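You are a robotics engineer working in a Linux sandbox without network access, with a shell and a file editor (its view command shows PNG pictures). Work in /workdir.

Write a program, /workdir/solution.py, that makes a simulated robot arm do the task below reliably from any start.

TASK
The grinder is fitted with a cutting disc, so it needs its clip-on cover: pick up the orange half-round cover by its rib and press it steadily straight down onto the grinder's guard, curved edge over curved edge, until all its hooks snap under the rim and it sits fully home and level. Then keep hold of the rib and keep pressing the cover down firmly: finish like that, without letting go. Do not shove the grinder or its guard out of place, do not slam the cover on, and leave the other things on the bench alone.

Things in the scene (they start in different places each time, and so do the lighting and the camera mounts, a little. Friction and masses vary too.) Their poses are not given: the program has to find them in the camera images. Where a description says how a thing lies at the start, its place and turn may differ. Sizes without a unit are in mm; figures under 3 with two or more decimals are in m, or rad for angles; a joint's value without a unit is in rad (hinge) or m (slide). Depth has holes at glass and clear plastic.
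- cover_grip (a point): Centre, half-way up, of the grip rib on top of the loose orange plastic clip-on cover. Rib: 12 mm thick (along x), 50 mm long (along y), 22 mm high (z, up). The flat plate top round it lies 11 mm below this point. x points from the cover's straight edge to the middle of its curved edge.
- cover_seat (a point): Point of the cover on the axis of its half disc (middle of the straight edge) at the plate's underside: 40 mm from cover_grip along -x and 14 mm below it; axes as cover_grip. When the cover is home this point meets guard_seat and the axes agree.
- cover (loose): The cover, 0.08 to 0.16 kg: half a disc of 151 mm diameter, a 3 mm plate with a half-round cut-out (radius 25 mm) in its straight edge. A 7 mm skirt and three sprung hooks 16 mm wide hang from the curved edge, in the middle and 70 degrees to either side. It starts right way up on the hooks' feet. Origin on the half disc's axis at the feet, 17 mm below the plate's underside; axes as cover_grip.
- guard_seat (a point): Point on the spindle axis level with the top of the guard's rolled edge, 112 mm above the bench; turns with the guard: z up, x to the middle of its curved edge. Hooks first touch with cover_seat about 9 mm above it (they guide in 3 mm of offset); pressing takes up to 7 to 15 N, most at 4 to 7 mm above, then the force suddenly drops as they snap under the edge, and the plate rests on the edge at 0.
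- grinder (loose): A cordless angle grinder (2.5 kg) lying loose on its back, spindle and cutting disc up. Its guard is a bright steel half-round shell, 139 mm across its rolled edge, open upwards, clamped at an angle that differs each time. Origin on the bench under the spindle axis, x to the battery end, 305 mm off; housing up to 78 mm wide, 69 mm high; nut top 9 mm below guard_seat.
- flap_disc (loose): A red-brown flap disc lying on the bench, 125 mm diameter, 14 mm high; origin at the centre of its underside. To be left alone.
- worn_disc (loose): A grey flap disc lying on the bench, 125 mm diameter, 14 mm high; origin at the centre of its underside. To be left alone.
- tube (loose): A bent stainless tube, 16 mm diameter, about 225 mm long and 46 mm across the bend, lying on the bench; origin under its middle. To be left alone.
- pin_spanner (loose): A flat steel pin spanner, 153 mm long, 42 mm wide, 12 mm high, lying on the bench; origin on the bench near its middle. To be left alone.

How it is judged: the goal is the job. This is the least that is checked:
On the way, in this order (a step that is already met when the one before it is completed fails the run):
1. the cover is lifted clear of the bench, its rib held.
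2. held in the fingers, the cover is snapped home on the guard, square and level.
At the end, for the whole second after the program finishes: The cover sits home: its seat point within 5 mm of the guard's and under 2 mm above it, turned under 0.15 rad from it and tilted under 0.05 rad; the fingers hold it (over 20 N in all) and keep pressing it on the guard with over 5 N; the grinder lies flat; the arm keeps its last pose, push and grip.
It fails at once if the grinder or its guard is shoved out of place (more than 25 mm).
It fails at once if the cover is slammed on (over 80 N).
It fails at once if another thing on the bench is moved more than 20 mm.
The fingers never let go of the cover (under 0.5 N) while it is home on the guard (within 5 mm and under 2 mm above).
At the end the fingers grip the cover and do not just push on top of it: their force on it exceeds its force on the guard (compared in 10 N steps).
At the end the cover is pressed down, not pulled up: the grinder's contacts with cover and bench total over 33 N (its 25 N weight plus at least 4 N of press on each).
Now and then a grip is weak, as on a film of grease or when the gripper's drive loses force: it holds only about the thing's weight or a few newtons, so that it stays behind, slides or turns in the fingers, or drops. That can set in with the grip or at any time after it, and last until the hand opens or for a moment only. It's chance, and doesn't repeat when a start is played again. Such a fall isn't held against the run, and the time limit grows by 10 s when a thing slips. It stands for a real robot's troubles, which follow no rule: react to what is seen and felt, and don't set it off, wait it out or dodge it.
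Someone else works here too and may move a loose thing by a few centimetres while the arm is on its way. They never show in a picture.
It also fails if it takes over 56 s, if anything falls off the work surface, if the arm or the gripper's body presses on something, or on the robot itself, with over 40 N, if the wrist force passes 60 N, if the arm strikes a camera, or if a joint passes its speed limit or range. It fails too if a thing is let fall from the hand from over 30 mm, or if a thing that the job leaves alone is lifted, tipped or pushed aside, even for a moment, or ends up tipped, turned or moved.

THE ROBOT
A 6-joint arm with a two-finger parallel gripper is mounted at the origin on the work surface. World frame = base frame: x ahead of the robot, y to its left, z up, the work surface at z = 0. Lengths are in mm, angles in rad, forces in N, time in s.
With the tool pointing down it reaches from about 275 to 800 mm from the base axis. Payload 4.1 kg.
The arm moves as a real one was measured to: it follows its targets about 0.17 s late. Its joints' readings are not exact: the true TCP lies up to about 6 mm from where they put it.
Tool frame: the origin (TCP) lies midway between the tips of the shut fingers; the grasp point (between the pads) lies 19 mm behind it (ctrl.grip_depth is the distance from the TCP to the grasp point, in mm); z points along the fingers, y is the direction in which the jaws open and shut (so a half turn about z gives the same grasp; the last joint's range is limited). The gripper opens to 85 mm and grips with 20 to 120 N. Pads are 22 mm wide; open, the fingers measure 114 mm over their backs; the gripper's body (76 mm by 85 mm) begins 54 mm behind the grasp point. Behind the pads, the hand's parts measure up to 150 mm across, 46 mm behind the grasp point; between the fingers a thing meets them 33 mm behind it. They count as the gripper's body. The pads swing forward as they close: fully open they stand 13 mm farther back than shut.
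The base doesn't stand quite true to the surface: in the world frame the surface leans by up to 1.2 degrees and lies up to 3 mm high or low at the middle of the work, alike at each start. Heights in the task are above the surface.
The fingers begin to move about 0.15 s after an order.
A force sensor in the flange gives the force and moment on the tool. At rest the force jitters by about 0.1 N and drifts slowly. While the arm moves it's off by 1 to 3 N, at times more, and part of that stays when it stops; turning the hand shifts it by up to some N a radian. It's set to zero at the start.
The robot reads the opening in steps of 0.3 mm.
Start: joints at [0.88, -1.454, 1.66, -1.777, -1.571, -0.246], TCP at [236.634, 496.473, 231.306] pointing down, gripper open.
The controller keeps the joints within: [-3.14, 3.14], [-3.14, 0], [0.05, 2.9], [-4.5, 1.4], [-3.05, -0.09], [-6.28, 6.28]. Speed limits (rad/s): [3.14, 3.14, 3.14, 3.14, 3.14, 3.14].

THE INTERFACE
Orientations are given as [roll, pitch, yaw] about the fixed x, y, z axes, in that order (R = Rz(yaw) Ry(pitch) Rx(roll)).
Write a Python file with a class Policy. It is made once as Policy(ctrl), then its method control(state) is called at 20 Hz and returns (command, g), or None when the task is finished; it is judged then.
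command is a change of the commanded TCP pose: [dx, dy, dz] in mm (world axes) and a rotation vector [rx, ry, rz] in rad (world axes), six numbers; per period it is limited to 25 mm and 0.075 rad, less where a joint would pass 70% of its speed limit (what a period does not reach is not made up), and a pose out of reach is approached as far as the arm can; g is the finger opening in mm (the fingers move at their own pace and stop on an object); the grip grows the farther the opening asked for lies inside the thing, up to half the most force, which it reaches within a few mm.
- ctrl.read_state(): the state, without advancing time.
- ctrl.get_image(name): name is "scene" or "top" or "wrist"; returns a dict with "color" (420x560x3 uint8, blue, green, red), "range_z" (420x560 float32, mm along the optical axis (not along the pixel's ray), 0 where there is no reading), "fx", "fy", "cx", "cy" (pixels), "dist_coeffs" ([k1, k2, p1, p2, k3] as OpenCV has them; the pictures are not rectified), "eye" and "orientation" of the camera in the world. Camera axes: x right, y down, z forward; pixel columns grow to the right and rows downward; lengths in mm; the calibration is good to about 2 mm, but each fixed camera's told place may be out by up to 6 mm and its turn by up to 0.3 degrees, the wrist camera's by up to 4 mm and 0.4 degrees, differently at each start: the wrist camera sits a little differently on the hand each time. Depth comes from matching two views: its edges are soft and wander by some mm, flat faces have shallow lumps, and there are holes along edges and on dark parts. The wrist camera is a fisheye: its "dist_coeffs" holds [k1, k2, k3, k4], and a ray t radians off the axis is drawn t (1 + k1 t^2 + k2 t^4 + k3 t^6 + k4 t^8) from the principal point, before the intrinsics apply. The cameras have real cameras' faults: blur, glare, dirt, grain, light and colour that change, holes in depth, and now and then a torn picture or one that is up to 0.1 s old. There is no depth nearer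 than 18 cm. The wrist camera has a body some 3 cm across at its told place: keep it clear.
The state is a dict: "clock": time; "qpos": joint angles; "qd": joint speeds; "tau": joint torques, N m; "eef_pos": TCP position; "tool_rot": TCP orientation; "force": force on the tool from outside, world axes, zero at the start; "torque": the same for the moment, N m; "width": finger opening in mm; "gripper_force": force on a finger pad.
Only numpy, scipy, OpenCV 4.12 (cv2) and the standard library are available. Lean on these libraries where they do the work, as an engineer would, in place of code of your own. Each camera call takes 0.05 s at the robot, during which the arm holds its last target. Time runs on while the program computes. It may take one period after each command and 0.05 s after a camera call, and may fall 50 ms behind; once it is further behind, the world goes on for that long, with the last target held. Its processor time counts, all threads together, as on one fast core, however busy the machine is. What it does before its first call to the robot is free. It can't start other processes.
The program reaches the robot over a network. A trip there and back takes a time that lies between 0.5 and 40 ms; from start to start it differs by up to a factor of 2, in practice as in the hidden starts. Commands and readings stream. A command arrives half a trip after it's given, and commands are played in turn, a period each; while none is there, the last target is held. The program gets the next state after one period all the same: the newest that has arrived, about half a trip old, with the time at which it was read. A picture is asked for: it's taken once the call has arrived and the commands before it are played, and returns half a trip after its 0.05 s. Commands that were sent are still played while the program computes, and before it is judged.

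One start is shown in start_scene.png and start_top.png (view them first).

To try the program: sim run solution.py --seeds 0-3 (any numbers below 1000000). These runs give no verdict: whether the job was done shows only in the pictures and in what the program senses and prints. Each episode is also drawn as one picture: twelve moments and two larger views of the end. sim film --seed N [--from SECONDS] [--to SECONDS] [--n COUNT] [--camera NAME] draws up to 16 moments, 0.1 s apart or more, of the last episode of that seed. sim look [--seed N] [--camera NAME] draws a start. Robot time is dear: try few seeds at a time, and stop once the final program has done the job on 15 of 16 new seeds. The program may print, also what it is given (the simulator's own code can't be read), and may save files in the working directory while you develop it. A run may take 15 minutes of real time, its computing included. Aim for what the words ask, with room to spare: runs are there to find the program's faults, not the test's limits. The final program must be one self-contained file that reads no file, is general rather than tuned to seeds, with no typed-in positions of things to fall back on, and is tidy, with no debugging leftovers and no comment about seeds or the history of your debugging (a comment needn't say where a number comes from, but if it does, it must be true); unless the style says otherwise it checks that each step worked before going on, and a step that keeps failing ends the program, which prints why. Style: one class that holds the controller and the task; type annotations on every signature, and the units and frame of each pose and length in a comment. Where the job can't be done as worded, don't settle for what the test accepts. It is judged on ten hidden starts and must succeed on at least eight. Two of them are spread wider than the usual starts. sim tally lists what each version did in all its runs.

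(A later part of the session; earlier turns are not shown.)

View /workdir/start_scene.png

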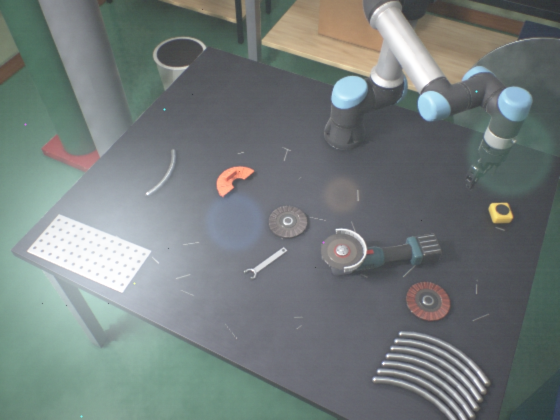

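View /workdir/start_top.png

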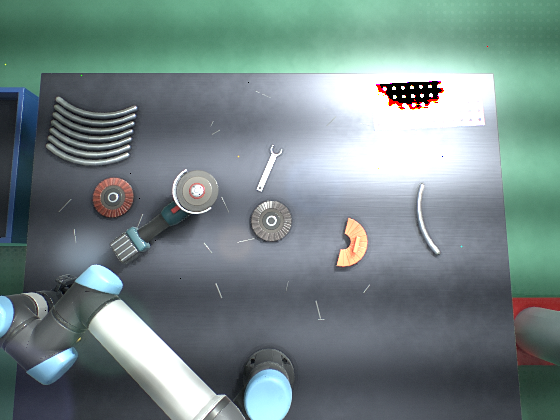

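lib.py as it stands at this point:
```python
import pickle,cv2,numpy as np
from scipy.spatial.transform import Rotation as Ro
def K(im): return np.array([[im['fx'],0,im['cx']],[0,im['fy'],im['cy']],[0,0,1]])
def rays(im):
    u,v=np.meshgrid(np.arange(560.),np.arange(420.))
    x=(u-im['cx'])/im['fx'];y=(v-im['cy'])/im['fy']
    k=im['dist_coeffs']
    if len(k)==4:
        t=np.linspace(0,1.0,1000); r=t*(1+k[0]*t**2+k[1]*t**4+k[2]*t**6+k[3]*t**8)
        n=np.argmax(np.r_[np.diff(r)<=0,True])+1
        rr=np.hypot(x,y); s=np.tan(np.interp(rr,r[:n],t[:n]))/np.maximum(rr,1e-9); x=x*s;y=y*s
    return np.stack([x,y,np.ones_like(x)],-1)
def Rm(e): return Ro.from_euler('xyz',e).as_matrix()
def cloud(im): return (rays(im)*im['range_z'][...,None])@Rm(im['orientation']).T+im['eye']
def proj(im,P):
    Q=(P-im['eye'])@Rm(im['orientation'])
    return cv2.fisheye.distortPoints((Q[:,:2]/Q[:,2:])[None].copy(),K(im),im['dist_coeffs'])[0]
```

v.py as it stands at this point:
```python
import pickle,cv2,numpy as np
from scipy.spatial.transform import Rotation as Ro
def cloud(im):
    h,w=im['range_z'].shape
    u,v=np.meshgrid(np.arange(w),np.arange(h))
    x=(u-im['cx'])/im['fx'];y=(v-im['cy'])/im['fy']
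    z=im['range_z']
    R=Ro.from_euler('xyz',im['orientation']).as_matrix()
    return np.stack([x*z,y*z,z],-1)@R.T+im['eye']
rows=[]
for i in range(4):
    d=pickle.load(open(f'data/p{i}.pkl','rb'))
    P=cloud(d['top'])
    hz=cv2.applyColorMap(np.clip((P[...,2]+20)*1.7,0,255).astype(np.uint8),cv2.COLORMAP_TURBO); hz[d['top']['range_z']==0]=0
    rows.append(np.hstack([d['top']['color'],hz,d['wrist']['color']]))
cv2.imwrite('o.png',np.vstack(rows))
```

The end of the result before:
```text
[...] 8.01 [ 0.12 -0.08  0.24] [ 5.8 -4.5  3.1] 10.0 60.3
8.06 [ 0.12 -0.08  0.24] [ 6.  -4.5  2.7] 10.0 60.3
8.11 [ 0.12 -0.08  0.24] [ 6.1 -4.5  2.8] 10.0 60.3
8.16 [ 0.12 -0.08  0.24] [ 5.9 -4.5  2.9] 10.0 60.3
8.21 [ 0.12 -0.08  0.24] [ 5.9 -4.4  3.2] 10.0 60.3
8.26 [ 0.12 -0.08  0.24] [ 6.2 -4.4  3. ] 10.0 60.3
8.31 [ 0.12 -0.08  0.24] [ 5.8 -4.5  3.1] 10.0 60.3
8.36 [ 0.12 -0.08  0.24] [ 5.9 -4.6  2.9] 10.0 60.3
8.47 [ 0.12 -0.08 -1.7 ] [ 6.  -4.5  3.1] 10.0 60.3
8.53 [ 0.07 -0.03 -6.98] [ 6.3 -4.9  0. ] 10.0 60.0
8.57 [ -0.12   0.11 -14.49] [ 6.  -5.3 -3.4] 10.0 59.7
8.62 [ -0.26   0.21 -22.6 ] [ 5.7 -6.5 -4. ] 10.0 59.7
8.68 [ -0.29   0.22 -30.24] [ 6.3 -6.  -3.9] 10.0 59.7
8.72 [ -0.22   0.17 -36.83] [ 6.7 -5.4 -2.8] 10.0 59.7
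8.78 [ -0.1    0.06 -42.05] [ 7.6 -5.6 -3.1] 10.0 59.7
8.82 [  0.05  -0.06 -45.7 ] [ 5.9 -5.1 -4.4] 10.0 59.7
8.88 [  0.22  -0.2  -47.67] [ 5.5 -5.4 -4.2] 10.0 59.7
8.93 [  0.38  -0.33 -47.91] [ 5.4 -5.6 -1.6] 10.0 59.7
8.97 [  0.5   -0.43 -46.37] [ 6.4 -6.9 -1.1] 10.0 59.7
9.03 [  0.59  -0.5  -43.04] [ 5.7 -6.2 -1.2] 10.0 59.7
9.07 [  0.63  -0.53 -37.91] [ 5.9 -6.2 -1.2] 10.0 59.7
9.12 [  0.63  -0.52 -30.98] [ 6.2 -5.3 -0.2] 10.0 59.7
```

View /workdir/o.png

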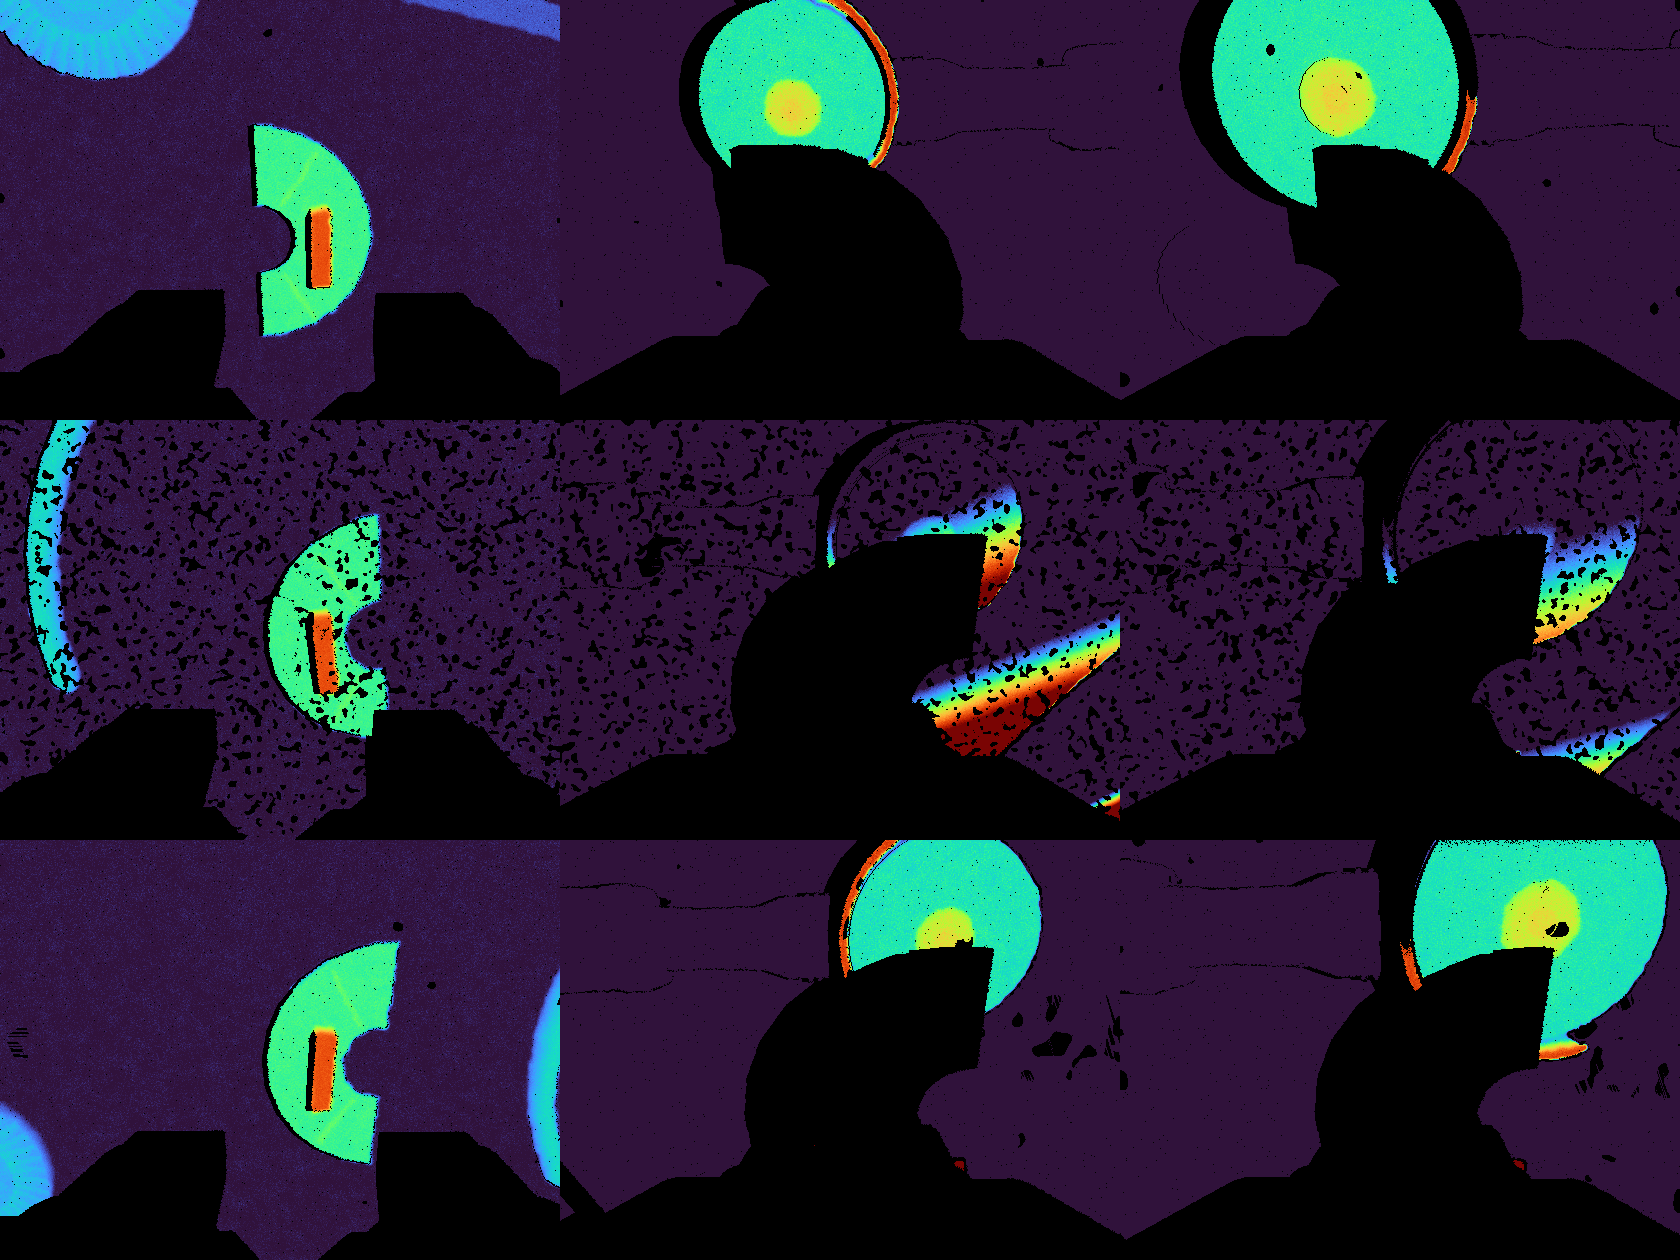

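```bash
cd /workdir; cat >> lib.py <<'E'
def plane(im):
    P=cloud(im); ok=im['range_z']>0
    Q=P[ok&(abs(P[...,2])<18)][::7]; A=np.c_[Q[:,:2],np.ones(len(Q))]; k=abs(Q[:,2]-np.median(Q[:,2]))<4
    for th in(4,3,2,2): pl=np.linalg.lstsq(A[k],Q[k,2],rcond=None)[0]; k=abs(A@pl-Q[:,2])<th
    return pl,P,np.where(ok,P[...,2]-P[...,:2]@pl[:2]-pl[2],-99)
def rect(im,img,c,yaw,pl,h,half=90,s=4,interp=cv2.INTER_CUBIC):
    a=np.arange(-half,half,1/s); x,y=np.meshgrid(a,-a)
    X=c[0]+x*np.cos(yaw)-y*np.sin(yaw);Y=c[1]+x*np.sin(yaw)+y*np.cos(yaw)
    uv=proj(im,np.c_[X.ravel(),Y.ravel(),(pl[0]*X+pl[1]*Y+pl[2]+h).ravel()]).reshape(*x.shape,2).astype(np.float32)
    return cv2.remap(img,uv[...,0],uv[...,1],interp)
E
cat > v4.py <<'E'
from lib import *
from scipy.optimize import least_squares
rows=[]
for q in (0,2):
    ims,log=pickle.load(open(f'data/q{q}.pkl','rb')); D={t:(i,s) for t,i,s in ims}
    im,st=D['c110']; pl,P,H=plane(im)
    Q=P[(H>39)&(H<45)][:,:2]; c=Q.mean(0); w,V=np.linalg.eigh(np.cov(Q.T)); x=V[:,0]
    Q=P[(H>18)&(H<22)][:,:2]-c; Q=Q[np.hypot(*Q.T)<90]
    if np.mean((Q@x)*(Q@V[:,1])**2)>0: x=-x
    t=[]
    for tag in ('c110','grip'):
        r=rect(D[tag][0],D[tag][0]['color'],c-40*x,np.arctan2(x[1],x[0]),pl,20,s=5)[:,350:].copy()
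        for rad in (25,75.5): cv2.ellipse(r,(100,450),(int(rad*5),)*2,0,-90,90,(0,255,0))
        cv2.line(r,(100,0),(100,900),(0,255,0)); t.append(r)
    im,st=D['g220-70']; pl,P,H=plane(im); c=P[(H>100)&(H<105)][:,:2]; c=np.median(c,0)
    r=rect(im,im['color'],c,st['tool_rot'][2]-np.pi/2,pl,110,s=5)
    for p in P[(H>109)&(H<116)][:,:2]-c:
        a=st['tool_rot'][2]-np.pi/2; u=np.array([p[0]*np.cos(a)+p[1]*np.sin(a),p[0]*np.sin(a)-p[1]*np.cos(a)])*5+450
        cv2.circle(r,tuple(u.astype(int).tolist()),0,(0,0,255))
    cv2.circle(r,(450,450),int(69.5*5),(0,255,0)); t.append(r)
    rows.append(np.hstack(t))
cv2.imwrite('o.png',np.vstack(rows))
E
python3 v4.py
```

View /workdir/o.png

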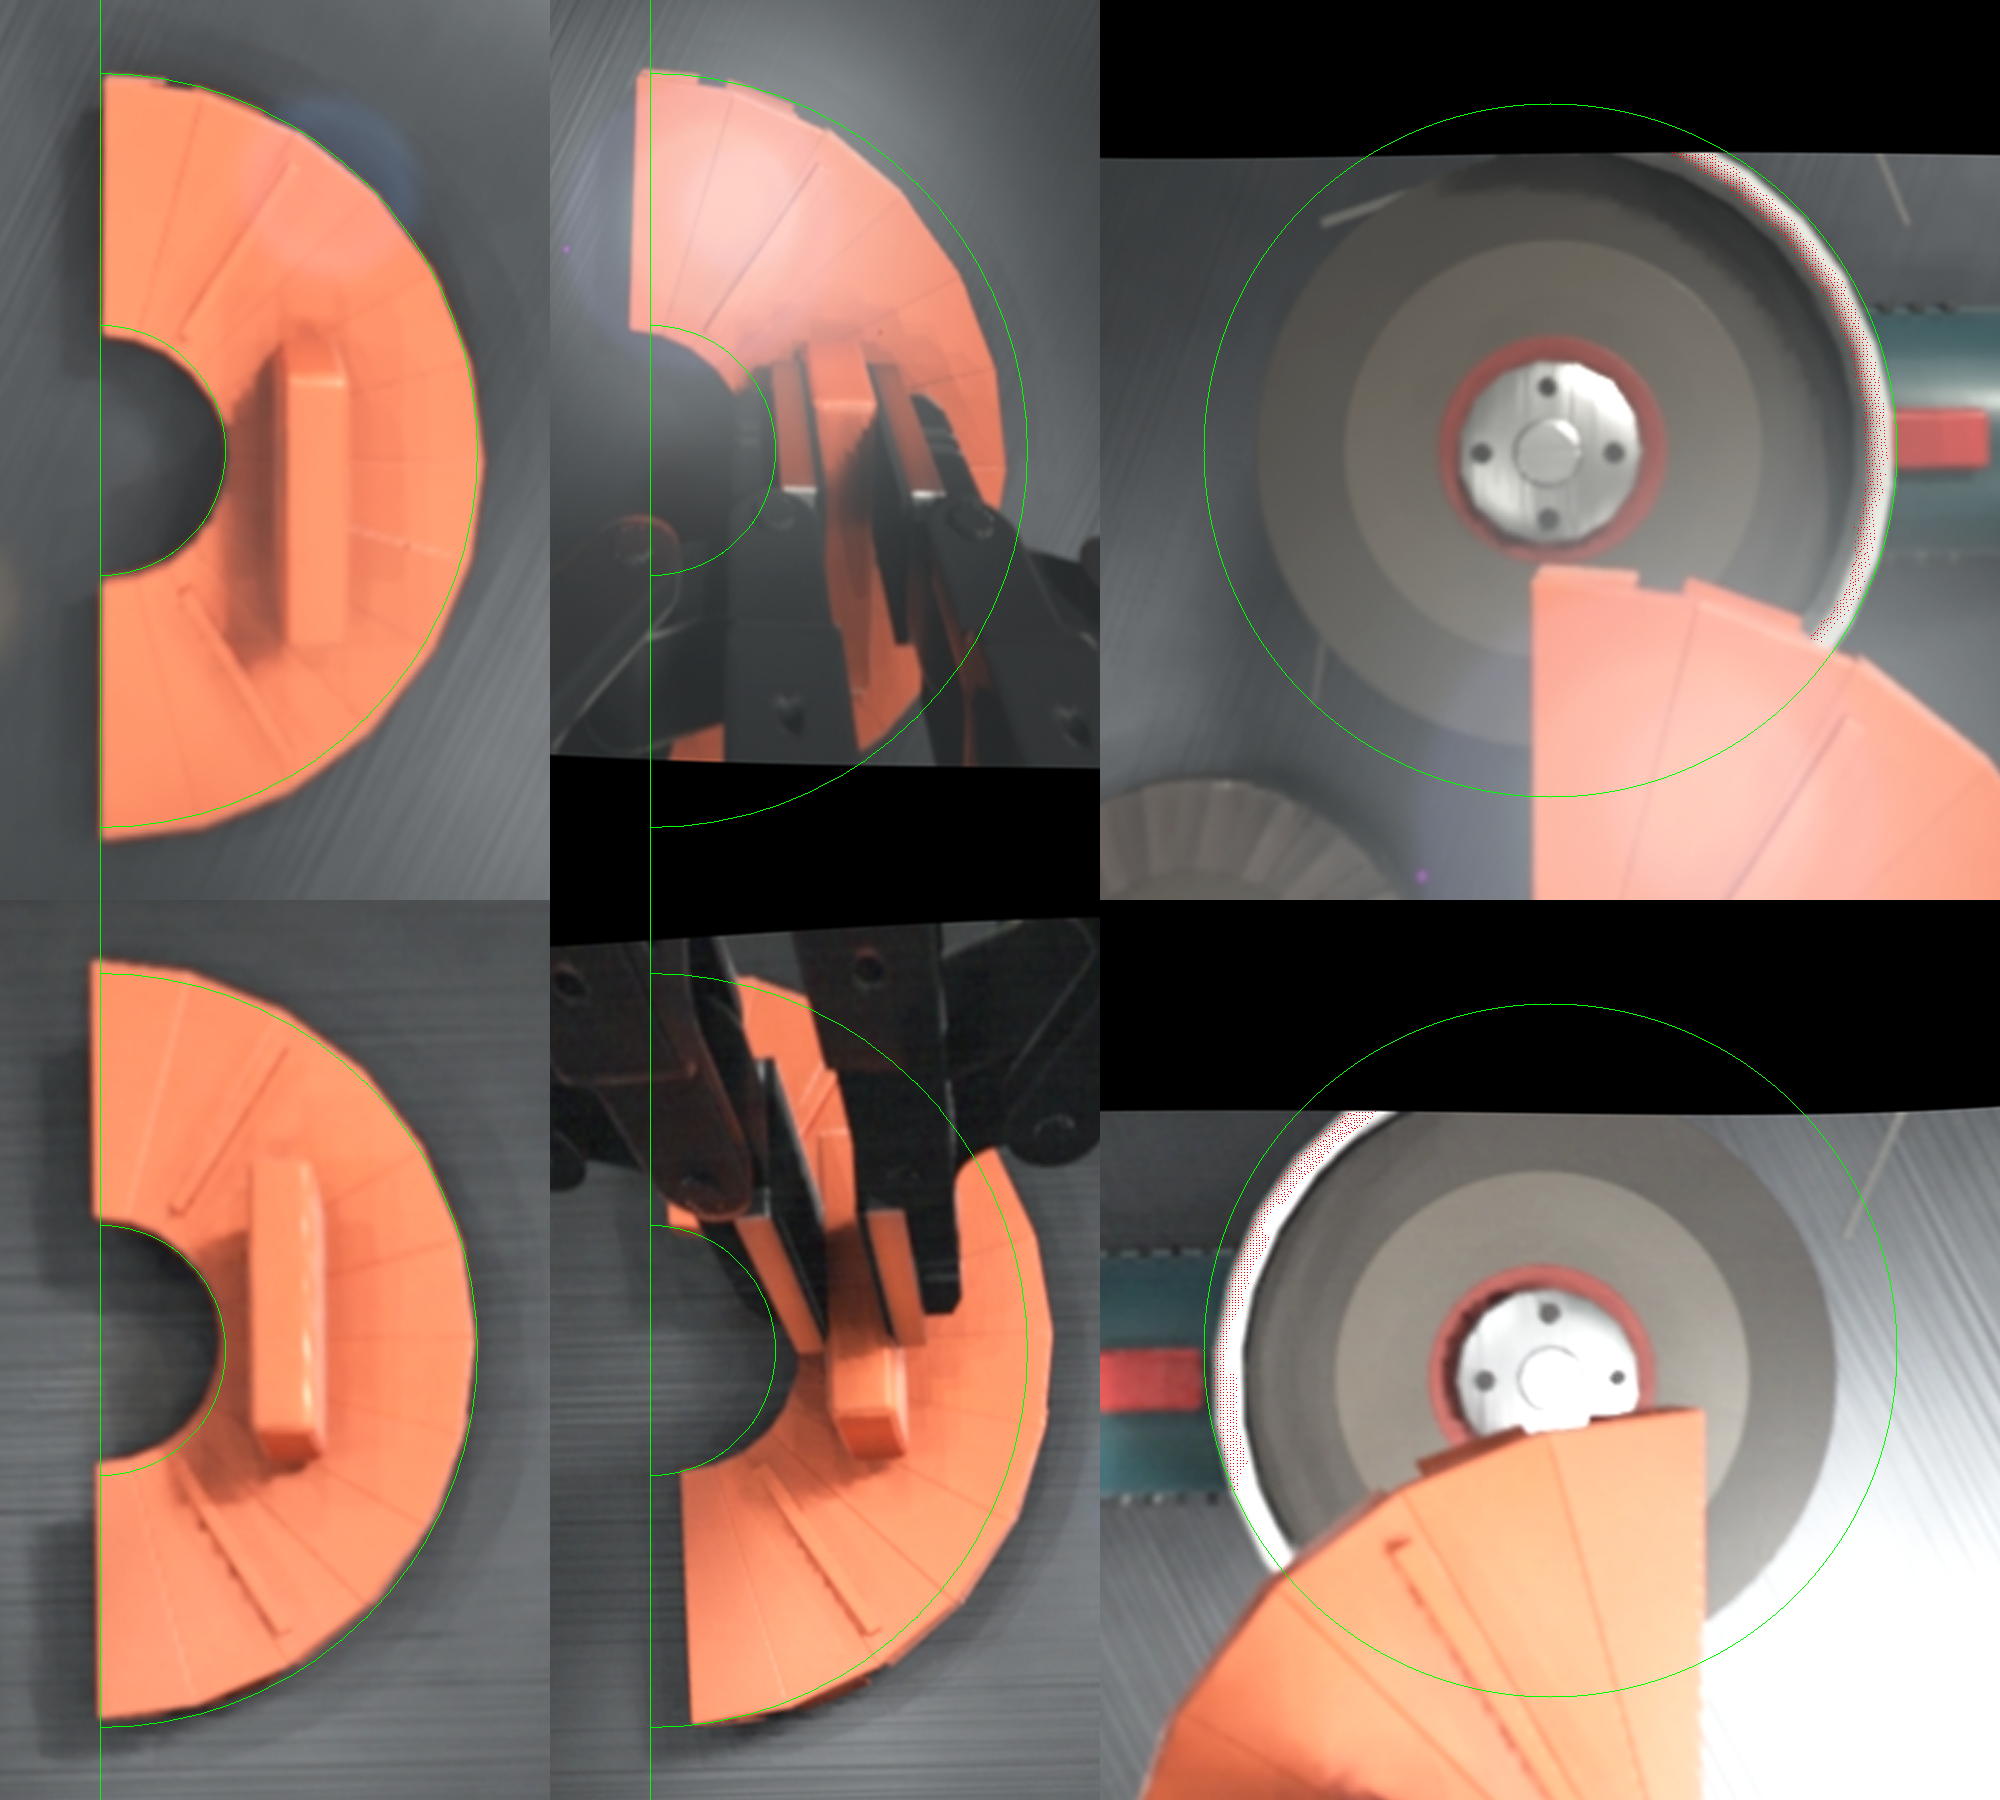

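```bash
cd /workdir; cat > solution.py <<'E'
"""Pick up the grinder's clip-on cover by its rib, snap it onto the guard and keep pressing.

Lengths are in mm, angles in rad, forces in N, times in s. A pose is a 4x4 matrix; it is in the
world (base) frame unless its comment says otherwise. The cover's pose is that of cover_seat and
the guard's that of guard_seat. The fixed cameras only say where to look: the held cover and the
guard are both measured by the wrist camera from nearly the same arm pose, so that the errors of
its mount and of the joints' readings cancel.
"""
from typing import Any, Generator, Optional

import cv2
import numpy as np
from scipy.optimize import least_squares
from scipy.spatial.transform import Rotation

Array = np.ndarray
Picture = dict[str, Any]
Command = tuple[Array, float]
Steps = Generator[Command, None, Any]

PERIOD = 0.05

# Cover, mm in the cover_seat frame.
COVER_RADIUS, CUTOUT_RADIUS, COVER_FACETS = 75.5, 24.6, 12
PLATE_TOP, SKIRT_BOTTOM, FEET, RIB_TOP, RIB_X = 3.0, -7.0, -17.0, 25.0, 40.0

# Grinder: heights in mm above the bench, radii in mm from the spindle axis.
RIM_HEIGHT, NUT_HEIGHT, DISC_HEIGHT = 112.0, 103.0, 96.0
RIM_RADIUS, DISC_RADIUS, LABEL_RADIUS, RED_RING_RADIUS, NUT_RADIUS = 66.0, 57.5, 42.0, 23.0, 18.0
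RIM_HALF_SPAN = 1.6  # rad, with its rounded ends

# Hand.
OPEN, NARROW, SHUT = 85.0, 30.0, 0.0  # finger openings, mm
TRAVEL_HEIGHT = 168.0  # mm, TCP above the bench
FIRM_GRIP = 30.0  # N on a pad
SEAT_FORCE, HOLD_FORCE = 22.0, 17.0  # N, downwards
ATTEMPTS = 4


class Policy:
    """Holds the controller and runs the task as a generator of commands."""

    def __init__(self, ctrl: Any) -> None:
        self.ctrl = ctrl
        self.task = self.run()
        self.state: dict[str, Any] = {}
        self.rays: dict[str, Array] = {}  # per camera: each pixel's ray at z = 1, camera frame
        self.target = np.eye(4)  # commanded TCP pose
        self.opening = OPEN
        self.bench = np.zeros(3)  # bench plane z = a x + b y + c, world mm
        self.cover = np.eye(4)  # where the cover last lay
        self.guard = np.eye(4)
        self.held = np.eye(4)  # the cover's pose in the tool frame
        self.outline, self.outward, self.skirted = self.cover_outline()

    def control(self, state: dict[str, Any]) -> Optional[Command]:
        self.state = state
        try:
            return next(self.task)
        except StopIteration as end:
            print(end.value)
            return None

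    # ------------------------------------------------------------------ the task

    def run(self) -> Steps:
        """The whole job; returns how it ended."""
        self.target = self.tool()
        self.survey()
        if not (yield from self.find_guard()):
            return "Stopped: the grinder's guard was not found."
        trouble = ""
        for _ in range(ATTEMPTS):
            trouble = yield from self.pick()
            if not trouble:
                trouble = yield from self.fit_cover()
            if not trouble:
                return (yield from self.keep_pressing())
            print(f"{self.state['clock']:.1f} s: {trouble}.")
            yield from self.put_back()
        return f"Stopped after {ATTEMPTS} attempts: {trouble}."

    def survey(self) -> None:
        """Find the bench, the cover and the grinder's head roughly, with the fixed cameras."""
        top, scene = self.picture("top"), self.picture("scene")
        self.bench = self.bench_plane(top)
        middle, half = np.array([550.0, 0.0]), np.array([400.0, 650.0])  # the arm's reach, world mm
        self.cover = self.spot_cover([top, scene], middle, half)
        self.guard = self.spot_head([top, scene], middle, half)

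    def find_guard(self) -> Steps:
        """Measure the guard from a view of its whole rim; returns whether that worked."""
        holding = self.opening == SHUT
        for _ in range(ATTEMPTS):
            if holding:  # beside the cover's straight edge the view is free
                view = self.guard @ self.shift(95, 40, 110) @ np.linalg.inv(self.held)
            else:
                view = self.hand_down(self.guard[:2, 3], 220, self.yaw(self.target)) @ self.shift(-40, 18, 0)
            yield from self.move(view)
            found = self.measure_guard()
            if found is None:
                yield from self.move(self.shift(0, 0, 80) @ self.target)
                self.guard = self.spot_head([self.picture("wrist")], self.guard[:2, 3], np.full(2, 250.0))
                continue
            self.guard, rim_seen = found
            if rim_seen > 0.8:
                return True
        return False

    def pick(self) -> Steps:
        """Grip the rib with the fingertips just above the plate, and lift; returns any trouble."""
        self.opening = OPEN
        if not (yield from self.find_cover()):
            return "the cover was not found lying right way up"
        self.opening = NARROW
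        yield from self.move(self.grasp(self.cover, 45))
        seen = self.track_cover(self.cover, tilting=False)
        if seen is None or self.gap(seen, self.cover) > 5:
            return "the cover moved before it was gripped"
        self.cover = seen
        yield from self.move(self.grasp(self.cover, 9), speed=120, pause=0.3)
        touched = yield from self.feel_down(self.cover[:3, 2], 18, 4.0)
        if not touched:
            return "the fingertips did not meet the cover's plate"
        yield from self.move(self.tool() @ self.shift(0, 0, -2.0), pause=0.1)
        self.opening = SHUT
        yield from self.wait(0.6)
        seen = self.track_cover(self.cover, tilting=False)
        if not self.gripping() or seen is None:
            return "the rib is not firmly between the fingers"
        self.cover = seen
        self.held = np.linalg.inv(self.tool()) @ seen
        yield from self.move(self.shift(0, 0, 22) @ self.target, speed=100, pause=0.25)
        if not self.still_held():
            return "the cover slipped as it was lifted"
        return ""

    def find_cover(self) -> Steps:
        """Bring the open hand above the rib and measure the cover; returns whether that worked."""
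        for _ in range(ATTEMPTS):
            rib = (self.cover @ self.shift(RIB_X, 0, 0))[:3, 3]
            height = max(TRAVEL_HEIGHT, self.height(rib) + 110)
            yield from self.move(self.hand_down(rib[:2], height, self.yaw(self.cover) - np.pi / 2))
            found = self.measure_cover()
            if found is None:
                yield from self.search_cover()
                continue
            near = self.gap(found, self.cover) < 30
            self.cover = found
            if near:
                return True
        return False

    def search_cover(self) -> Steps:
        """Look for a lost cover from higher up, with all cameras."""
        yield from self.move(self.shift(0, 0, 150) @ self.target)
        pictures = [self.picture(name) for name in ("wrist", "top", "scene")]
        self.cover = self.spot_cover(pictures, np.array([550.0, 0.0]), np.array([400.0, 650.0]))

    def fit_cover(self) -> Steps:
        """Carry the cover to the guard and press it home; returns any trouble."""
        trouble = ""
        for _ in range(ATTEMPTS):
            yield from self.rise()
            view = self.shift(25, 30, TRAVEL_HEIGHT - RIM_HEIGHT - PLATE_TOP)  # guard frame
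            yield from self.move(self.guard @ view @ np.linalg.inv(self.held))
            if not self.still_held():
                return "the cover slipped while it was carried"
            found = self.measure_guard()
            turn = self.wrap(self.yaw(found[0]) - self.yaw(self.guard)) if found else 0.0
            if found is None or self.gap(found[0], self.guard) > 16 or abs(turn) > 0.1:
                trouble = "the guard is not where it was"
                if not (yield from self.find_guard()):
                    return trouble
                continue
            self.guard = found[0] @ self.shift(0, 0, 0, -turn)
            yield from self.move(self.guard @ self.shift(0, 0, 22) @ np.linalg.inv(self.held), speed=150)
            if not self.still_held():
                return "the cover slipped above the guard"
            trouble = yield from self.press()
            if not trouble:
                break
        return trouble

    def press(self) -> Steps:
        """Press the cover straight down until it is home; returns any trouble."""
        self.zero = yield from self.mean_force()
        up = self.guard[:3, 2]
        yield from self.move(self.shift(*(-9 * up)) @ self.target, speed=40, pause=0)
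        while self.push() < SEAT_FORCE:
            if self.above_seat() < -6:
                return "the cover met no guard"
            yield self.step(self.shift(*(-up * PERIOD * (5 if self.push() < 15 else 2))) @ self.target)
        yield from self.wait(0.3)
        if self.above_seat() > 2:
            return "the cover stuck above its seat"
        return ""

    def keep_pressing(self) -> Steps:
        yield from self.hold_push(1.5)
        return "Done: the cover is home and pressed down."

    def hold_push(self, duration: float) -> Steps:
        """Steer the push on the guard towards the holding force."""
        for _ in range(round(duration / PERIOD)):
            rise = np.clip(0.006 * (self.push() - HOLD_FORCE), -0.15, 0.15)  # mm
            yield self.step(self.shift(*(rise * self.guard[:3, 2])) @ self.target)

    def put_back(self) -> Steps:
        """Set the cover down where it lay, if it is still in the hand, then open and rise."""
        if self.opening == SHUT and self.state["width"] > 5:
            rest = self.cover @ np.linalg.inv(self.held)
            if self.gap(rest, self.target) > 30:
                yield from self.rise()
                yield from self.move(self.shift(0, 0, self.target[2, 3] - rest[2, 3]) @ rest)
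                yield from self.move(self.shift(0, 0, 25) @ rest)
            yield from self.feel_down(self.cover[:3, 2], self.target[2, 3] - rest[2, 3] + 2, 4.0, speed=15)
        self.opening = NARROW
        yield from self.wait(0.5)
        yield from self.rise()

    # ------------------------------------------------------------------ feeling

    def gripping(self) -> bool:
        return 8 < self.state["width"] < 14 and self.state["gripper_force"] > FIRM_GRIP

    def still_held(self) -> bool:
        """Whether the cover is firmly gripped and sits in the hand as it was taken."""
        if not self.gripping():
            return False
        expected = self.tool() @ self.held
        seen = self.track_cover(expected, tilting=True)
        return seen is not None and self.gap(seen, expected) < 4

    def mean_force(self) -> Steps:
        """Average the force on the resting tool (world axes)."""
        readings = []
        for _ in range(4):
            yield self.step(self.target)
            readings.append(self.state["force"])
        return np.mean(readings, axis=0)

    def push(self) -> float:
        """The force with which the hand presses on the guard."""
        return float((self.state["force"] - self.zero) @ self.guard[:3, 2])

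    def above_seat(self) -> float:
        """Height of cover_seat above guard_seat in mm, by the arm's readings."""
        return float((np.linalg.inv(self.guard) @ self.tool() @ self.held)[2, 3])

    def feel_down(self, up: Array, depth: float, force: float, speed: float = 8.0) -> Steps:
        """Go against `up` (world) by at most `depth` mm; returns whether `force` was met."""
        zero = yield from self.mean_force()
        for _ in range(round(depth / (speed * PERIOD))):
            yield self.step(self.shift(*(-up * speed * PERIOD)) @ self.target)
            if (self.state["force"] - zero) @ up > force:
                yield self.step(self.tool())
                return True
        return False

    # ------------------------------------------------------------------ moving

    def step(self, pose: Array) -> Command:
        """The command that takes the commanded TCP pose to `pose`."""
        turn = Rotation.from_matrix(pose[:3, :3] @ self.target[:3, :3].T).as_rotvec()
        change = np.r_[pose[:3, 3] - self.target[:3, 3], turn]
        self.target = pose
        return change, self.opening

    def wait(self, duration: float) -> Steps:
        for _ in range(round(duration / PERIOD)):
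            yield self.step(self.target)

    def move(self, goal: Array, speed: float = 400.0, pause: float = 0.5) -> Steps:
        """Move the TCP smoothly to `goal`, on an arc round the base, at up to `speed` mm/s."""
        start = self.target
        a, b = (np.array([np.hypot(*p[:2, 3]), np.arctan2(p[1, 3], p[0, 3]), p[2, 3]]) for p in (start, goal))
        spin = self.wrap(self.yaw(goal) - self.yaw(start))
        last_joint = self.state["qpos"][5] + b[1] - a[1] - spin
        if abs(last_joint) > 5.8:
            spin += np.copysign(2 * np.pi, last_joint)
        lean = Rotation.from_matrix(self.shift(0, 0, 0, -spin)[:3, :3] @ goal[:3, :3] @ start[:3, :3].T)
        distance = np.linalg.norm(goal[:3, 3] - start[:3, 3])
        duration = 1.5 * max(distance / speed, (abs(spin) + lean.magnitude()) / 1.35,
                             abs(b[1] - a[1] - spin) / 1.9, np.sqrt(distance) / 25, PERIOD)
        for t in np.linspace(0, 1, int(np.ceil(duration / PERIOD)) + 1)[1:]:
            t = t * t * (3 - 2 * t)
            radius, bearing, z = a + t * (b - a)
            pose = self.shift(radius * np.cos(bearing), radius * np.sin(bearing), z, t * spin)
            pose[:3, :3] = pose[:3, :3] @ Rotation.from_rotvec(t * lean.as_rotvec()).as_matrix() @ start[:3, :3]
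            yield self.step(pose)
        yield from self.wait(pause)

    def rise(self) -> Steps:
        """Go straight up to travelling height."""
        lift = TRAVEL_HEIGHT - self.height(self.target[:3, 3])
        if lift > 5:
            yield from self.move(self.shift(0, 0, lift) @ self.target, speed=250, pause=0)

    # ------------------------------------------------------------------ poses

    def tool(self) -> Array:
        """The TCP pose by the arm's readings."""
        return self.pose(Rotation.from_euler("xyz", self.state["tool_rot"]), self.state["eef_pos"])

    def hand_down(self, xy: Array, height: float, yaw: float) -> Array:
        """TCP pose pointing at the bench from `height` mm above its point `xy` (world mm)."""
        return self.on_plane(self.bench, xy, yaw) @ self.shift(0, 0, height) @ np.diag([1.0, -1, -1, 1])

    def grasp(self, cover: Array, height: float) -> Array:
        """TCP pose astride the rib, `height` mm above the plate, the camera on the cover's -y side."""
        return cover @ self.shift(RIB_X, 0, PLATE_TOP + height, -np.pi / 2) @ np.diag([1.0, -1, -1, 1])

    def height(self, points: Array, plane: Optional[Array] = None) -> Array:
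        """Height in mm of world points above a plane, by default the bench."""
        a, b, c = self.bench if plane is None else plane
        return points[..., 2] - a * points[..., 0] - b * points[..., 1] - c

    @staticmethod
    def pose(rotation: Rotation, position: Array) -> Array:
        pose = np.eye(4)
        pose[:3, :3], pose[:3, 3] = rotation.as_matrix(), position
        return pose

    @staticmethod
    def shift(x: float, y: float, z: float, yaw: float = 0.0) -> Array:
        c, s = np.cos(yaw), np.sin(yaw)
        return np.array([[c, -s, 0, x], [s, c, 0, y], [0, 0, 1, z], [0, 0, 0, 1.0]])

    @classmethod
    def on_plane(cls, plane: Array, xy: Array, yaw: float) -> Array:
        """The pose at `xy` (world mm) on a plane, z along its normal and x towards `yaw`."""
        normal = np.array([-plane[0], -plane[1], 1.0])
        heading = np.array([np.cos(yaw), np.sin(yaw), plane[0] * np.cos(yaw) + plane[1] * np.sin(yaw)])
        axes = np.column_stack([heading, np.cross(normal, heading), normal])
        return cls.pose(Rotation.from_matrix(axes / np.linalg.norm(axes, axis=0)), np.r_[xy, plane @ [*xy, 1]])

    @staticmethod
    def apply(pose: Array, points: Array) -> Array:
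        return points @ pose[:3, :3].T + pose[:3, 3]

    @classmethod
    def gap(cls, a: Array, b: Array) -> float:
        """The most, in mm, that two poses differ by at the corners of a thing of the cover's size."""
        corners = np.array([[0, -COVER_RADIUS, 0], [COVER_RADIUS, 0, 0], [0, COVER_RADIUS, 0]])
        return float(np.linalg.norm(cls.apply(a, corners) - cls.apply(b, corners), axis=1).max())

    @staticmethod
    def yaw(pose: Array) -> float:
        return float(np.arctan2(pose[1, 0], pose[0, 0]))

    @staticmethod
    def wrap(angle: Any) -> Any:
        return (angle + np.pi) % (2 * np.pi) - np.pi

    # ------------------------------------------------------------------ pictures

    def picture(self, name: str) -> Picture:
        """A picture with its camera's "pose", its "points" (world mm, NaN at holes) and "redness"."""
        pic = dict(self.ctrl.get_image(name))
        pic["matrix"] = np.array([[pic["fx"], 0, pic["cx"]], [0, pic["fy"], pic["cy"]], [0, 0, 1.0]])
        pic["lens"] = np.asarray(pic["dist_coeffs"], float)
        pic["pose"] = self.pose(Rotation.from_euler("xyz", pic["orientation"]), pic["eye"])
        depth = pic["range_z"]
        if name not in self.rays:
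            pixels = np.indices(depth.shape, float)[::-1].reshape(2, -1).T.reshape(-1, 1, 2).copy()
            undistort = cv2.fisheye.undistortPoints if name == "wrist" else cv2.undistortPoints
            flat = undistort(pixels, pic["matrix"], pic["lens"]).reshape(*depth.shape, 2)
            self.rays[name] = np.dstack([flat, np.ones(depth.shape)]).astype(np.float32)
        local = self.rays[name] * np.where(depth > 0, depth, np.float32("nan"))[..., None]
        pic["points"] = cv2.transform(local, pic["pose"][:3])
        pic["redness"] = cv2.transform(pic["color"].astype(np.float32), np.array([[-0.5, -0.5, 1.0]]))
        return pic

    def sample(self, pic: Picture, image: Array, points: Array, method: int = cv2.INTER_LINEAR) -> Array:
        """Values of a wrist `image` where a 2-D array of world points is drawn; NaN outside it."""
        local = self.apply(np.linalg.inv(pic["pose"]), points).reshape(-1, 1, 3)
        flat = np.clip(local[..., :2] / np.maximum(local[..., 2:], 1.0), -1.2, 1.2)
        pixels = cv2.fisheye.distortPoints(flat, pic["matrix"], pic["lens"])
        pixels = pixels.reshape(*points.shape[:2], 2).astype(np.float32)
        return cv2.remap(image.astype(np.float32), pixels, None, method, borderValue=float("nan"))

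    @staticmethod
    def fit_plane(points: Array, tolerances: tuple[float, ...]) -> Array:
        """Plane z = a x + b y + c through world points, dropping those beyond each tolerance (mm)."""
        design = np.c_[points[:, :2], np.ones(len(points))]
        plane = np.array([0, 0, np.median(points[:, 2])])
        for tolerance in tolerances:
            near = np.abs(design @ plane - points[:, 2]) < tolerance
            if near.sum() > 20:
                plane = np.linalg.lstsq(design[near], points[near, 2], rcond=None)[0]
        return plane

    def bench_plane(self, pic: Picture) -> Array:
        points = pic["points"][::4, ::4].reshape(-1, 3)
        points = points[np.abs(points[:, 2]) < 30]
        return self.fit_plane(points, (8, 5, 3, 3)) if len(points) > 200 else self.bench

    def plan_view(self, pics: list[Picture], values: list[Array], middle: Array, half: Array,
                  cell: float) -> Array:
        """Per-pixel values averaged on a world grid (rows y, columns x) of `cell` mm round `middle`."""
        nx, ny = (2 * half / cell).astype(int)
        plans, seen = np.zeros((ny, nx), np.float32), np.zeros((ny, nx), np.float32)
        for pic, value in zip(pics, values):
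            index = (pic["points"][..., :2] - (middle - half)) / cell + 0.5
            inside = ((index >= 0) & (index < (nx, ny))).all(-1) & (np.abs(pic["points"][..., 2] - 70) < 100)
            flat = index[inside].astype(int) @ (1, nx)
            total, count = (cv2.GaussianBlur(np.bincount(flat, w, nx * ny).reshape(ny, nx).astype(np.float32),
                                             (3, 3), 0) for w in (value[inside], None))
            plans += total / np.maximum(count, 1e-3)
            seen += count > 0
        return plans / np.maximum(seen, 1)

    @staticmethod
    def best_match(plan: Array, template: Array) -> tuple[float, Array]:
        """The best correlation of a centred template with a plan, and its (column, row)."""
        scores = cv2.filter2D(plan, -1, template.astype(np.float32), borderType=cv2.BORDER_CONSTANT)
        _, score, _, place = cv2.minMaxLoc(scores)
        return score, np.array(place, float)

    def edges(self, pic: Picture, image: Array, points: Array, outward: Array,
              reach: float) -> tuple[Array, Array]:
        """Offset (mm) and steepness of the sharpest fall of `image` along `outward` from world points."""
        offsets = np.linspace(-reach, reach, 2 * round(reach / 0.25) + 1)
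        profiles = self.sample(pic, image, points[:, None] + offsets[:, None] * outward[:, None])
        fall = np.nan_to_num(-np.gradient(cv2.GaussianBlur(profiles, (9, 1), 1.8), offsets, axis=1))
        peak = fall[:, 1:-1].argmax(1) + 1
        before, at, after = (fall[np.arange(len(points)), peak + k] for k in (-1, 0, 1))
        fraction = np.clip(0.5 * (after - before) / np.maximum(2 * at - before - after, 1e-6), -1, 1)
        return offsets[peak] + fraction * (offsets[1] - offsets[0]), np.where(at >= np.maximum(before, after), at, 0)

    # ------------------------------------------------------------------ seeing the cover

    @staticmethod
    def cover_outline() -> tuple[Array, Array, Array]:
        """Points of the plate's top edge (cover frame, mm), their outward normals, and which are skirted."""
        straight = [(0, s * y, -1, 0, 0) for s in (-1, 1) for y in np.arange(28, 72, 2.0)]
        curved, facet = [], np.pi / COVER_FACETS
        for angle in np.radians(np.arange(-87.75, 88, 1.5)):
            normal = (np.floor(angle / facet) + 0.5) * facet
            point = np.array([np.cos(angle), np.sin(angle)]) / np.cos(angle - normal)
            if abs(abs(angle) - np.radians(70)) > np.radians(11):  # not at the side hooks
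                curved.append((*(COVER_RADIUS * point), np.cos(normal), np.sin(normal), 1))
            if round(np.degrees(angle) / 1.5 - 0.5) % 2:
                curved.append((*(CUTOUT_RADIUS * point), -np.cos(normal), -np.sin(normal), 0))
        table = np.array(straight + curved)
        return (np.c_[table[:, :2], np.full(len(table), PLATE_TOP)],
                np.c_[table[:, 2:4], np.zeros(len(table))], table[:, 4] > 0)

    def spot_cover(self, pics: list[Picture], middle: Array, half: Array) -> Array:
        """The likeliest cover pose within `half` of `middle` (world mm): an orange, raised half ring."""
        cell, values = 4.0, []
        for pic in pics:
            height = self.height(pic["points"], self.bench_plane(pic))
            orange = np.clip(pic["redness"] / (pic["color"][..., 2] + 8.0) / 0.3, 0, 1)
            values.append(orange * (height > 8) + 0.5 * ((height > 16) & (height < 48)))
        plan = self.plan_view(pics, values, middle, half, cell)
        y, x = np.mgrid[-25:26, -25:26] * cell
        radius, matches = np.hypot(x, y), []
        for yaw in np.arange(0, 2 * np.pi, np.pi / 18):
            ahead = x * np.cos(yaw) + y * np.sin(yaw)
            body = (ahead > 0) & (radius > CUTOUT_RADIUS) & (radius < COVER_RADIUS)
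            around = (ahead > -35) & (radius < COVER_RADIUS + 16) & ~body
            matches.append((*self.best_match(plan, body / body.sum() - around / around.sum()), yaw))
        _, place, yaw = max(matches, key=lambda match: match[0])
        return self.on_plane(self.bench, middle - half + place * cell, yaw) @ self.shift(0, 0, -FEET)

    def measure_cover(self) -> Optional[Array]:
        """The pose of the cover lying below the hand; None unless its outline and rib are seen."""
        for _ in range(2):
            pic = self.picture("wrist")
            rough = self.spot_cover([pic], self.target[:2, 3], np.full(2, 220.0))
            points = pic["points"][::2, ::2].reshape(-1, 3)
            x, y, _ = self.apply(np.linalg.inv(rough), points).T
            plate = (x > 5) & (np.abs(np.hypot(x, y) - 50) < 20) & ((np.abs(y) > 32) | (np.abs(x - RIB_X) > 14))
            if plate.sum() < 200:
                continue
            plane = self.fit_plane(points[plate], (30, 10, 4, 2, 2))
            start = self.on_plane(plane, rough[:2, 3], self.yaw(rough)) @ self.shift(0, 0, -PLATE_TOP)
            cover = self.fit_outline(pic, start, np.ones(len(self.outline), bool), False, (14, 6, 2.5))
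            if cover is None:
                continue
            x, y, z = self.apply(np.linalg.inv(cover), points).T
            if np.sum((np.abs(x - RIB_X) < 6) & (np.abs(y) < 25) & (np.abs(z - RIB_TOP) < 4)) > 30:
                return cover
        return None

    def track_cover(self, expected: Array, tilting: bool) -> Optional[Array]:
        """The pose of the cover near `expected`, from the part that the fingers do not hide."""
        visible = self.outline[:, 1] < np.where(self.skirted, 0, -17)
        for _ in range(3):
            cover = self.fit_outline(self.picture("wrist"), expected, visible, tilting, (9, 4, 2))
            if cover is not None:
                return cover
        return None

    def fit_outline(self, pic: Picture, cover: Array, use: Array, tilting: bool,
                    reaches: tuple[float, ...]) -> Optional[Array]:
        """Fit the cover's pose to its orange outline, in its own plane unless `tilting`."""
        outward, free = self.outward[use], [0, 1, 2, 3, 4, 5] if tilting else [0, 1, 5]
        for reach in reaches:
            eye, points = self.apply(np.linalg.inv(cover), pic["pose"][:3, 3]), self.outline[use].copy()
            facing = np.sum((eye - points) * outward, axis=1) > 0  # there the lower edge is the outline
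            points[facing, 2] = np.where(self.skirted[use], SKIRT_BOTTOM, 0)[facing]
            offset, steepness = self.edges(pic, pic["redness"], self.apply(cover, points),
                                           outward @ cover[:3, :3].T, reach)
            clear = steepness > max(0.7, 0.15 * np.percentile(steepness, 75))
            if clear.mean() < 0.4:
                return None
            sight = points + offset[:, None] * outward - eye

            def correction(values: Array) -> Array:
                twist = np.zeros(6)  # mm, and mm at the cover's edge
                twist[free] = values
                return self.pose(Rotation.from_rotvec(twist[3:] / COVER_RADIUS), twist[:3])

            def misses(values: Array) -> Array:
                back = np.linalg.inv(correction(values))
                origin, rays = self.apply(back, eye), sight @ back[:3, :3].T
                hits = origin + rays * ((points[:, 2] - origin[2]) / rays[:, 2])[:, None]
                return np.r_[np.sum((hits - points) * outward, axis=1)[clear], 0.05 * values]

            fit = least_squares(misses, np.zeros(len(free)), loss="cauchy", f_scale=reach / 7, max_nfev=15)
            cover = cover @ correction(fit.x)
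        self.quality = np.sum(np.abs(fit.fun[:-len(free)]) < 0.8) / len(clear)
        return cover if self.quality > 0.6 else None

    # ------------------------------------------------------------------ seeing the guard

    def spot_head(self, pics: list[Picture], middle: Array, half: Array) -> Array:
        """The likeliest guard place within `half` of `middle` (world mm): a round top at its height."""
        cell = 4.0
        values = [np.abs(self.height(pic["points"], self.bench_plane(pic)) - NUT_HEIGHT) < 20 for pic in pics]
        radius = np.hypot(*np.mgrid[-25:26, -25:26]) * cell
        template = 1.0 * (radius < RIM_RADIUS) - 0.5 * (np.abs(radius - RIM_RADIUS - 20) < 12)
        _, place = self.best_match(self.plan_view(pics, values, middle, half, cell), template)
        xy = middle - half + place * cell
        return self.on_plane(self.bench, xy, self.yaw(self.guard)) @ self.shift(0, 0, RIM_HEIGHT)

    def measure_guard(self) -> Optional[tuple[Array, float]]:
        """The guard's pose and the share of its rim that is seen, once two pictures agree on it."""
        fits: list[tuple[Array, float]] = []
        for _ in range(5):
            fit = self.fit_guard(self.picture("wrist"))
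            if fit is None:
                continue
            for pose, rim_seen in fits:
                if np.linalg.norm(pose[:3, 3] - fit[0][:3, 3]) < 1.2 and self.gap(pose, fit[0]) < 5:
                    turn = self.wrap(self.yaw(fit[0]) - self.yaw(pose))
                    mean = self.shift(*(fit[0] - pose)[:3, 3] / 2) @ pose @ self.shift(0, 0, 0, turn / 2)
                    return mean, (rim_seen + fit[1]) / 2
            fits.append(fit)
        return None

    def fit_guard(self, pic: Picture) -> Optional[tuple[Array, float]]:
        """One picture's guard pose: place from disc, nut and rim, turn from the rim's ends."""
        points = pic["points"][::2, ::2].reshape(-1, 3)
        near = np.linalg.norm(points[:, :2] - self.guard[:2, 3], axis=1) < 130
        disc = near & (np.abs(self.height(points, self.bench_plane(pic)) - DISC_HEIGHT) < 4)
        if disc.sum() < 300:
            return None
        plane = self.fit_plane(points[disc], (4, 2, 1.5)) - (0, 0, DISC_HEIGHT)
        height = self.height(pic["points"], plane)
        frame = self.on_plane(plane, self.guard[:2, 3], 0.0)  # under the spindle, as far as is known

        def level(x: Array, y: Array, z: float) -> Array:
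            """Heights seen where the rays pass through points of `frame`."""
            return self.sample(pic, height, self.apply(frame, np.dstack([x, y, np.full(x.shape, z)])),
                               cv2.INTER_NEAREST)

        y, x = np.mgrid[-130:131, -130:131] * 1.0
        radius = np.hypot(*np.mgrid[-72:73, -72:73])
        at_disc, at_nut, at_rim = (level(x, y, z) for z in (DISC_HEIGHT, NUT_HEIGHT - 1, RIM_HEIGHT - 1))
        layers = [(1.0 * (np.abs(at_disc - 99) < 7) - (at_disc < 80), 1.0 * (radius < DISC_RADIUS)),
                  (1.0 * (np.abs(at_nut - NUT_HEIGHT) < 3.5) - (at_nut < 98), 1.0 * (radius < NUT_RADIUS)),
                  (2.0 * (np.abs(at_rim - RIM_HEIGHT) < 4), np.clip(1 - np.abs(radius - RIM_RADIUS) / 5, 0, 1))]
        scores = sum(cv2.filter2D(seen, -1, shape, borderType=cv2.BORDER_CONSTANT) for seen, shape in layers)
        _, score, _, place = cv2.minMaxLoc(scores)
        if score < 2500:
            return None
        frame = frame @ self.shift(place[0] - 130, place[1] - 130, 0)
        self.by_depth = frame
        frame = self.centre_on_rings(pic, frame)

        angles = np.radians(np.arange(0, 360, 0.5))
        radii = RIM_RADIUS + np.arange(-1.5, 2)[:, None]
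        ring = level(radii * np.cos(angles), radii * np.sin(angles), RIM_HEIGHT - 1)
        rim, clear = (np.abs(ring - RIM_HEIGHT) < 5).mean(0), (ring < NUT_HEIGHT).mean(0)
        within = np.abs(self.wrap(angles[:, None] - angles)) < RIM_HALF_SPAN
        scores = within @ (rim - clear)
        best = scores > scores.max() - 1
        yaw = float(np.angle(np.exp(1j * angles[best]).sum()))
        rim_seen = float(np.mean(cv2.blur(rim[None], (15, 1))[0, within[scores.argmax()]] > 0.2))
        self.dbg = (score, rim_seen, best.sum() / 2, np.sum(rim > 0.4) / 2)
        if rim_seen < 0.08:
            return None
        return frame @ self.shift(0, 0, RIM_HEIGHT, yaw), rim_seen

    def centre_on_rings(self, pic: Picture, frame: Array) -> Array:
        """Centre `frame` (on the bench, under the spindle) on the rings printed on the cutting disc."""
        angles = np.radians(np.arange(0, 360, 4))
        outward = np.c_[np.cos(angles), np.sin(angles), np.zeros(len(angles))]
        brightness = np.log(pic["color"].sum(2, dtype=np.float32) + 10)
        on_disc = cv2.blur(np.float32(np.isfinite(pic["points"][..., 2])), (7, 7))
        normals, offsets = [], []
        for radius, image, least in ((RED_RING_RADIUS, pic["redness"], 1.0), (LABEL_RADIUS, brightness, 0.02)):
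            points = self.apply(frame, radius * outward + (0, 0, DISC_HEIGHT))
            offset, steepness = self.edges(pic, image, points, outward @ frame[:3, :3].T, 3.5)
            clear = (steepness > least) & (self.sample(pic, on_disc, points[None])[0] > 0.3)
            normals.append(outward[clear, :2])
            offsets.append(offset[clear])
        self.rings = (normals, offsets)
        normals, offsets = np.vstack(normals), np.concatenate(offsets)
        if len(offsets) < 40:
            return frame
        fit = least_squares(lambda centre: normals @ centre - offsets, np.zeros(2), loss="cauchy", f_scale=0.4)
        agreed = normals[np.abs(fit.fun) < 0.6]
        return frame @ self.shift(*fit.x, 0) if np.linalg.eigvalsh(agreed.T @ agreed)[0] > 10 else frame
E
cat > off.py <<'E'
import pickle,numpy as np,time,importlib,solution
from solution import *
np.set_printoptions(precision=2,suppress=True,linewidth=200)
class C:
    def get_image(s,n): return s.ims[n]
def desc(T): return None if T is None else np.r_[T[:3,3],Rotation.from_matrix(T[:3,:3]).as_euler('xyz',degrees=True)]
E
cat > t1.py <<'E'
from off import *
for i in range(4):
    c=C(); c.ims=pickle.load(open(f'data/p{i}.pkl','rb')); p=Policy(c); t=time.process_time(); p.survey(); print(desc(p.cover),desc(p.guard),time.process_time()-t)
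for q in range(3):
    ims,log=pickle.load(open(f'data/q{q}.pkl','rb')); D={t:(i,s) for t,i,s in ims}
    c=C(); c.ims={'top':D['top'][0],'scene':D['scene'][0]}; p=Policy(c); p.survey(); print('---',desc(p.cover),desc(p.guard))
    def at(tag):
        c.ims['wrist'],p.state=D[tag]; p.target=p.tool()
    for tag in('c170','c110'):
        at(tag); t=time.process_time(); T=p.measure_cover(); print(tag,desc(T),p.quality,time.process_time()-t)
    for tag in('c60','c27','grip'):
        at(tag); T=p.track_cover(T,False); print(tag,desc(T),p.quality)
    p.held=np.linalg.inv(p.tool())@T
    for tag in('grip','lift','g220-70','g160-80','g190','g150'):
        at(tag); E=p.tool()@p.held;t=time.process_time(); T=p.track_cover(E,True); print(tag,desc(np.linalg.inv(E)@T),round(p.quality,2),round(time.process_time()-t,3))
    for tag in('g220-70','g160-80','g190','g150'):
        at(tag); t=time.process_time(); r=p.fit_guard(p.picture('wrist')); dt=time.process_time()-t
        print(tag,r and desc(r[0]),desc(p.by_depth)[:2],np.array(p.dbg),round(dt,3))
        for n,o in zip(*p.rings):
            if len(o)>10:
                f=least_squares(lambda c:n@c[:2]+c[2]-o,np.zeros(3),loss='cauchy',f_scale=.4); print('      ring',len(o),f.x,(abs(f.fun)<.5).sum())
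E
python3 t1.py
```

```text
[554.13 118.08  24.62  -0.18   0.46  10.  ] [ 514.83 -289.5   121.72   -0.25    0.43    0.  ] 0.21538283700000005
[ 542.09 -137.97   17.13    0.07    0.31   30.  ] [462.59 154.2  112.04  -0.1    0.3    0.  ] 0.26182148699999996
[430.16 261.97  19.73   0.51  -0.21 100.  ] [695.06 -50.22 111.61   0.11   0.54   0.  ] 0.20717679599999994
[ 506.15 -305.99   27.89    0.5     0.04   90.  ] [514.98 182.09 122.44  -0.04   0.5    0.  ] 0.2117477940000001
--- [ 542.09 -137.97   17.13    0.07    0.31   30.  ] [462.59 154.2  112.04  -0.1    0.3    0.  ]
c170 [ 560.56 -154.28   19.47   -0.24    0.26   24.96] 0.8848167539267016 0.10331598100000017
c110 [ 560.37 -154.34   19.65   -0.28    0.26   25.32] 0.9109947643979057 0.13705150899999996
c60 None 0.3950617283950617
Traceback (most recent call last):
ValueError: not enough values to unpack (expected 2, got 0)

During handling of the above exception, another exception occurred:

Traceback (most recent call last):
  File "/workdir/t1.py", line 12, in <module>
    at(tag); T=p.track_cover(T,False); print(tag,desc(T),p.quality)
               ~~~~~~~~~~~~~^^^^^^^^^
  File "/workdir/solution.py", line 492, in track_cover
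    cover = self.fit_outline(self.picture("wrist"), expected, visible, tilting, (9, 4, 2))
  File "/workdir/solution.py", line 502, in fit_outline
    eye, points = self.apply(np.linalg.inv(cover), pic["pose"][:3, 3]), self.outline[use].copy()
                             ~~~~~~~~~~~~~^^^^^^^
numpy.linalg.LinAlgError: 0-dimensional array given. Array must be at least two-dimensional
```

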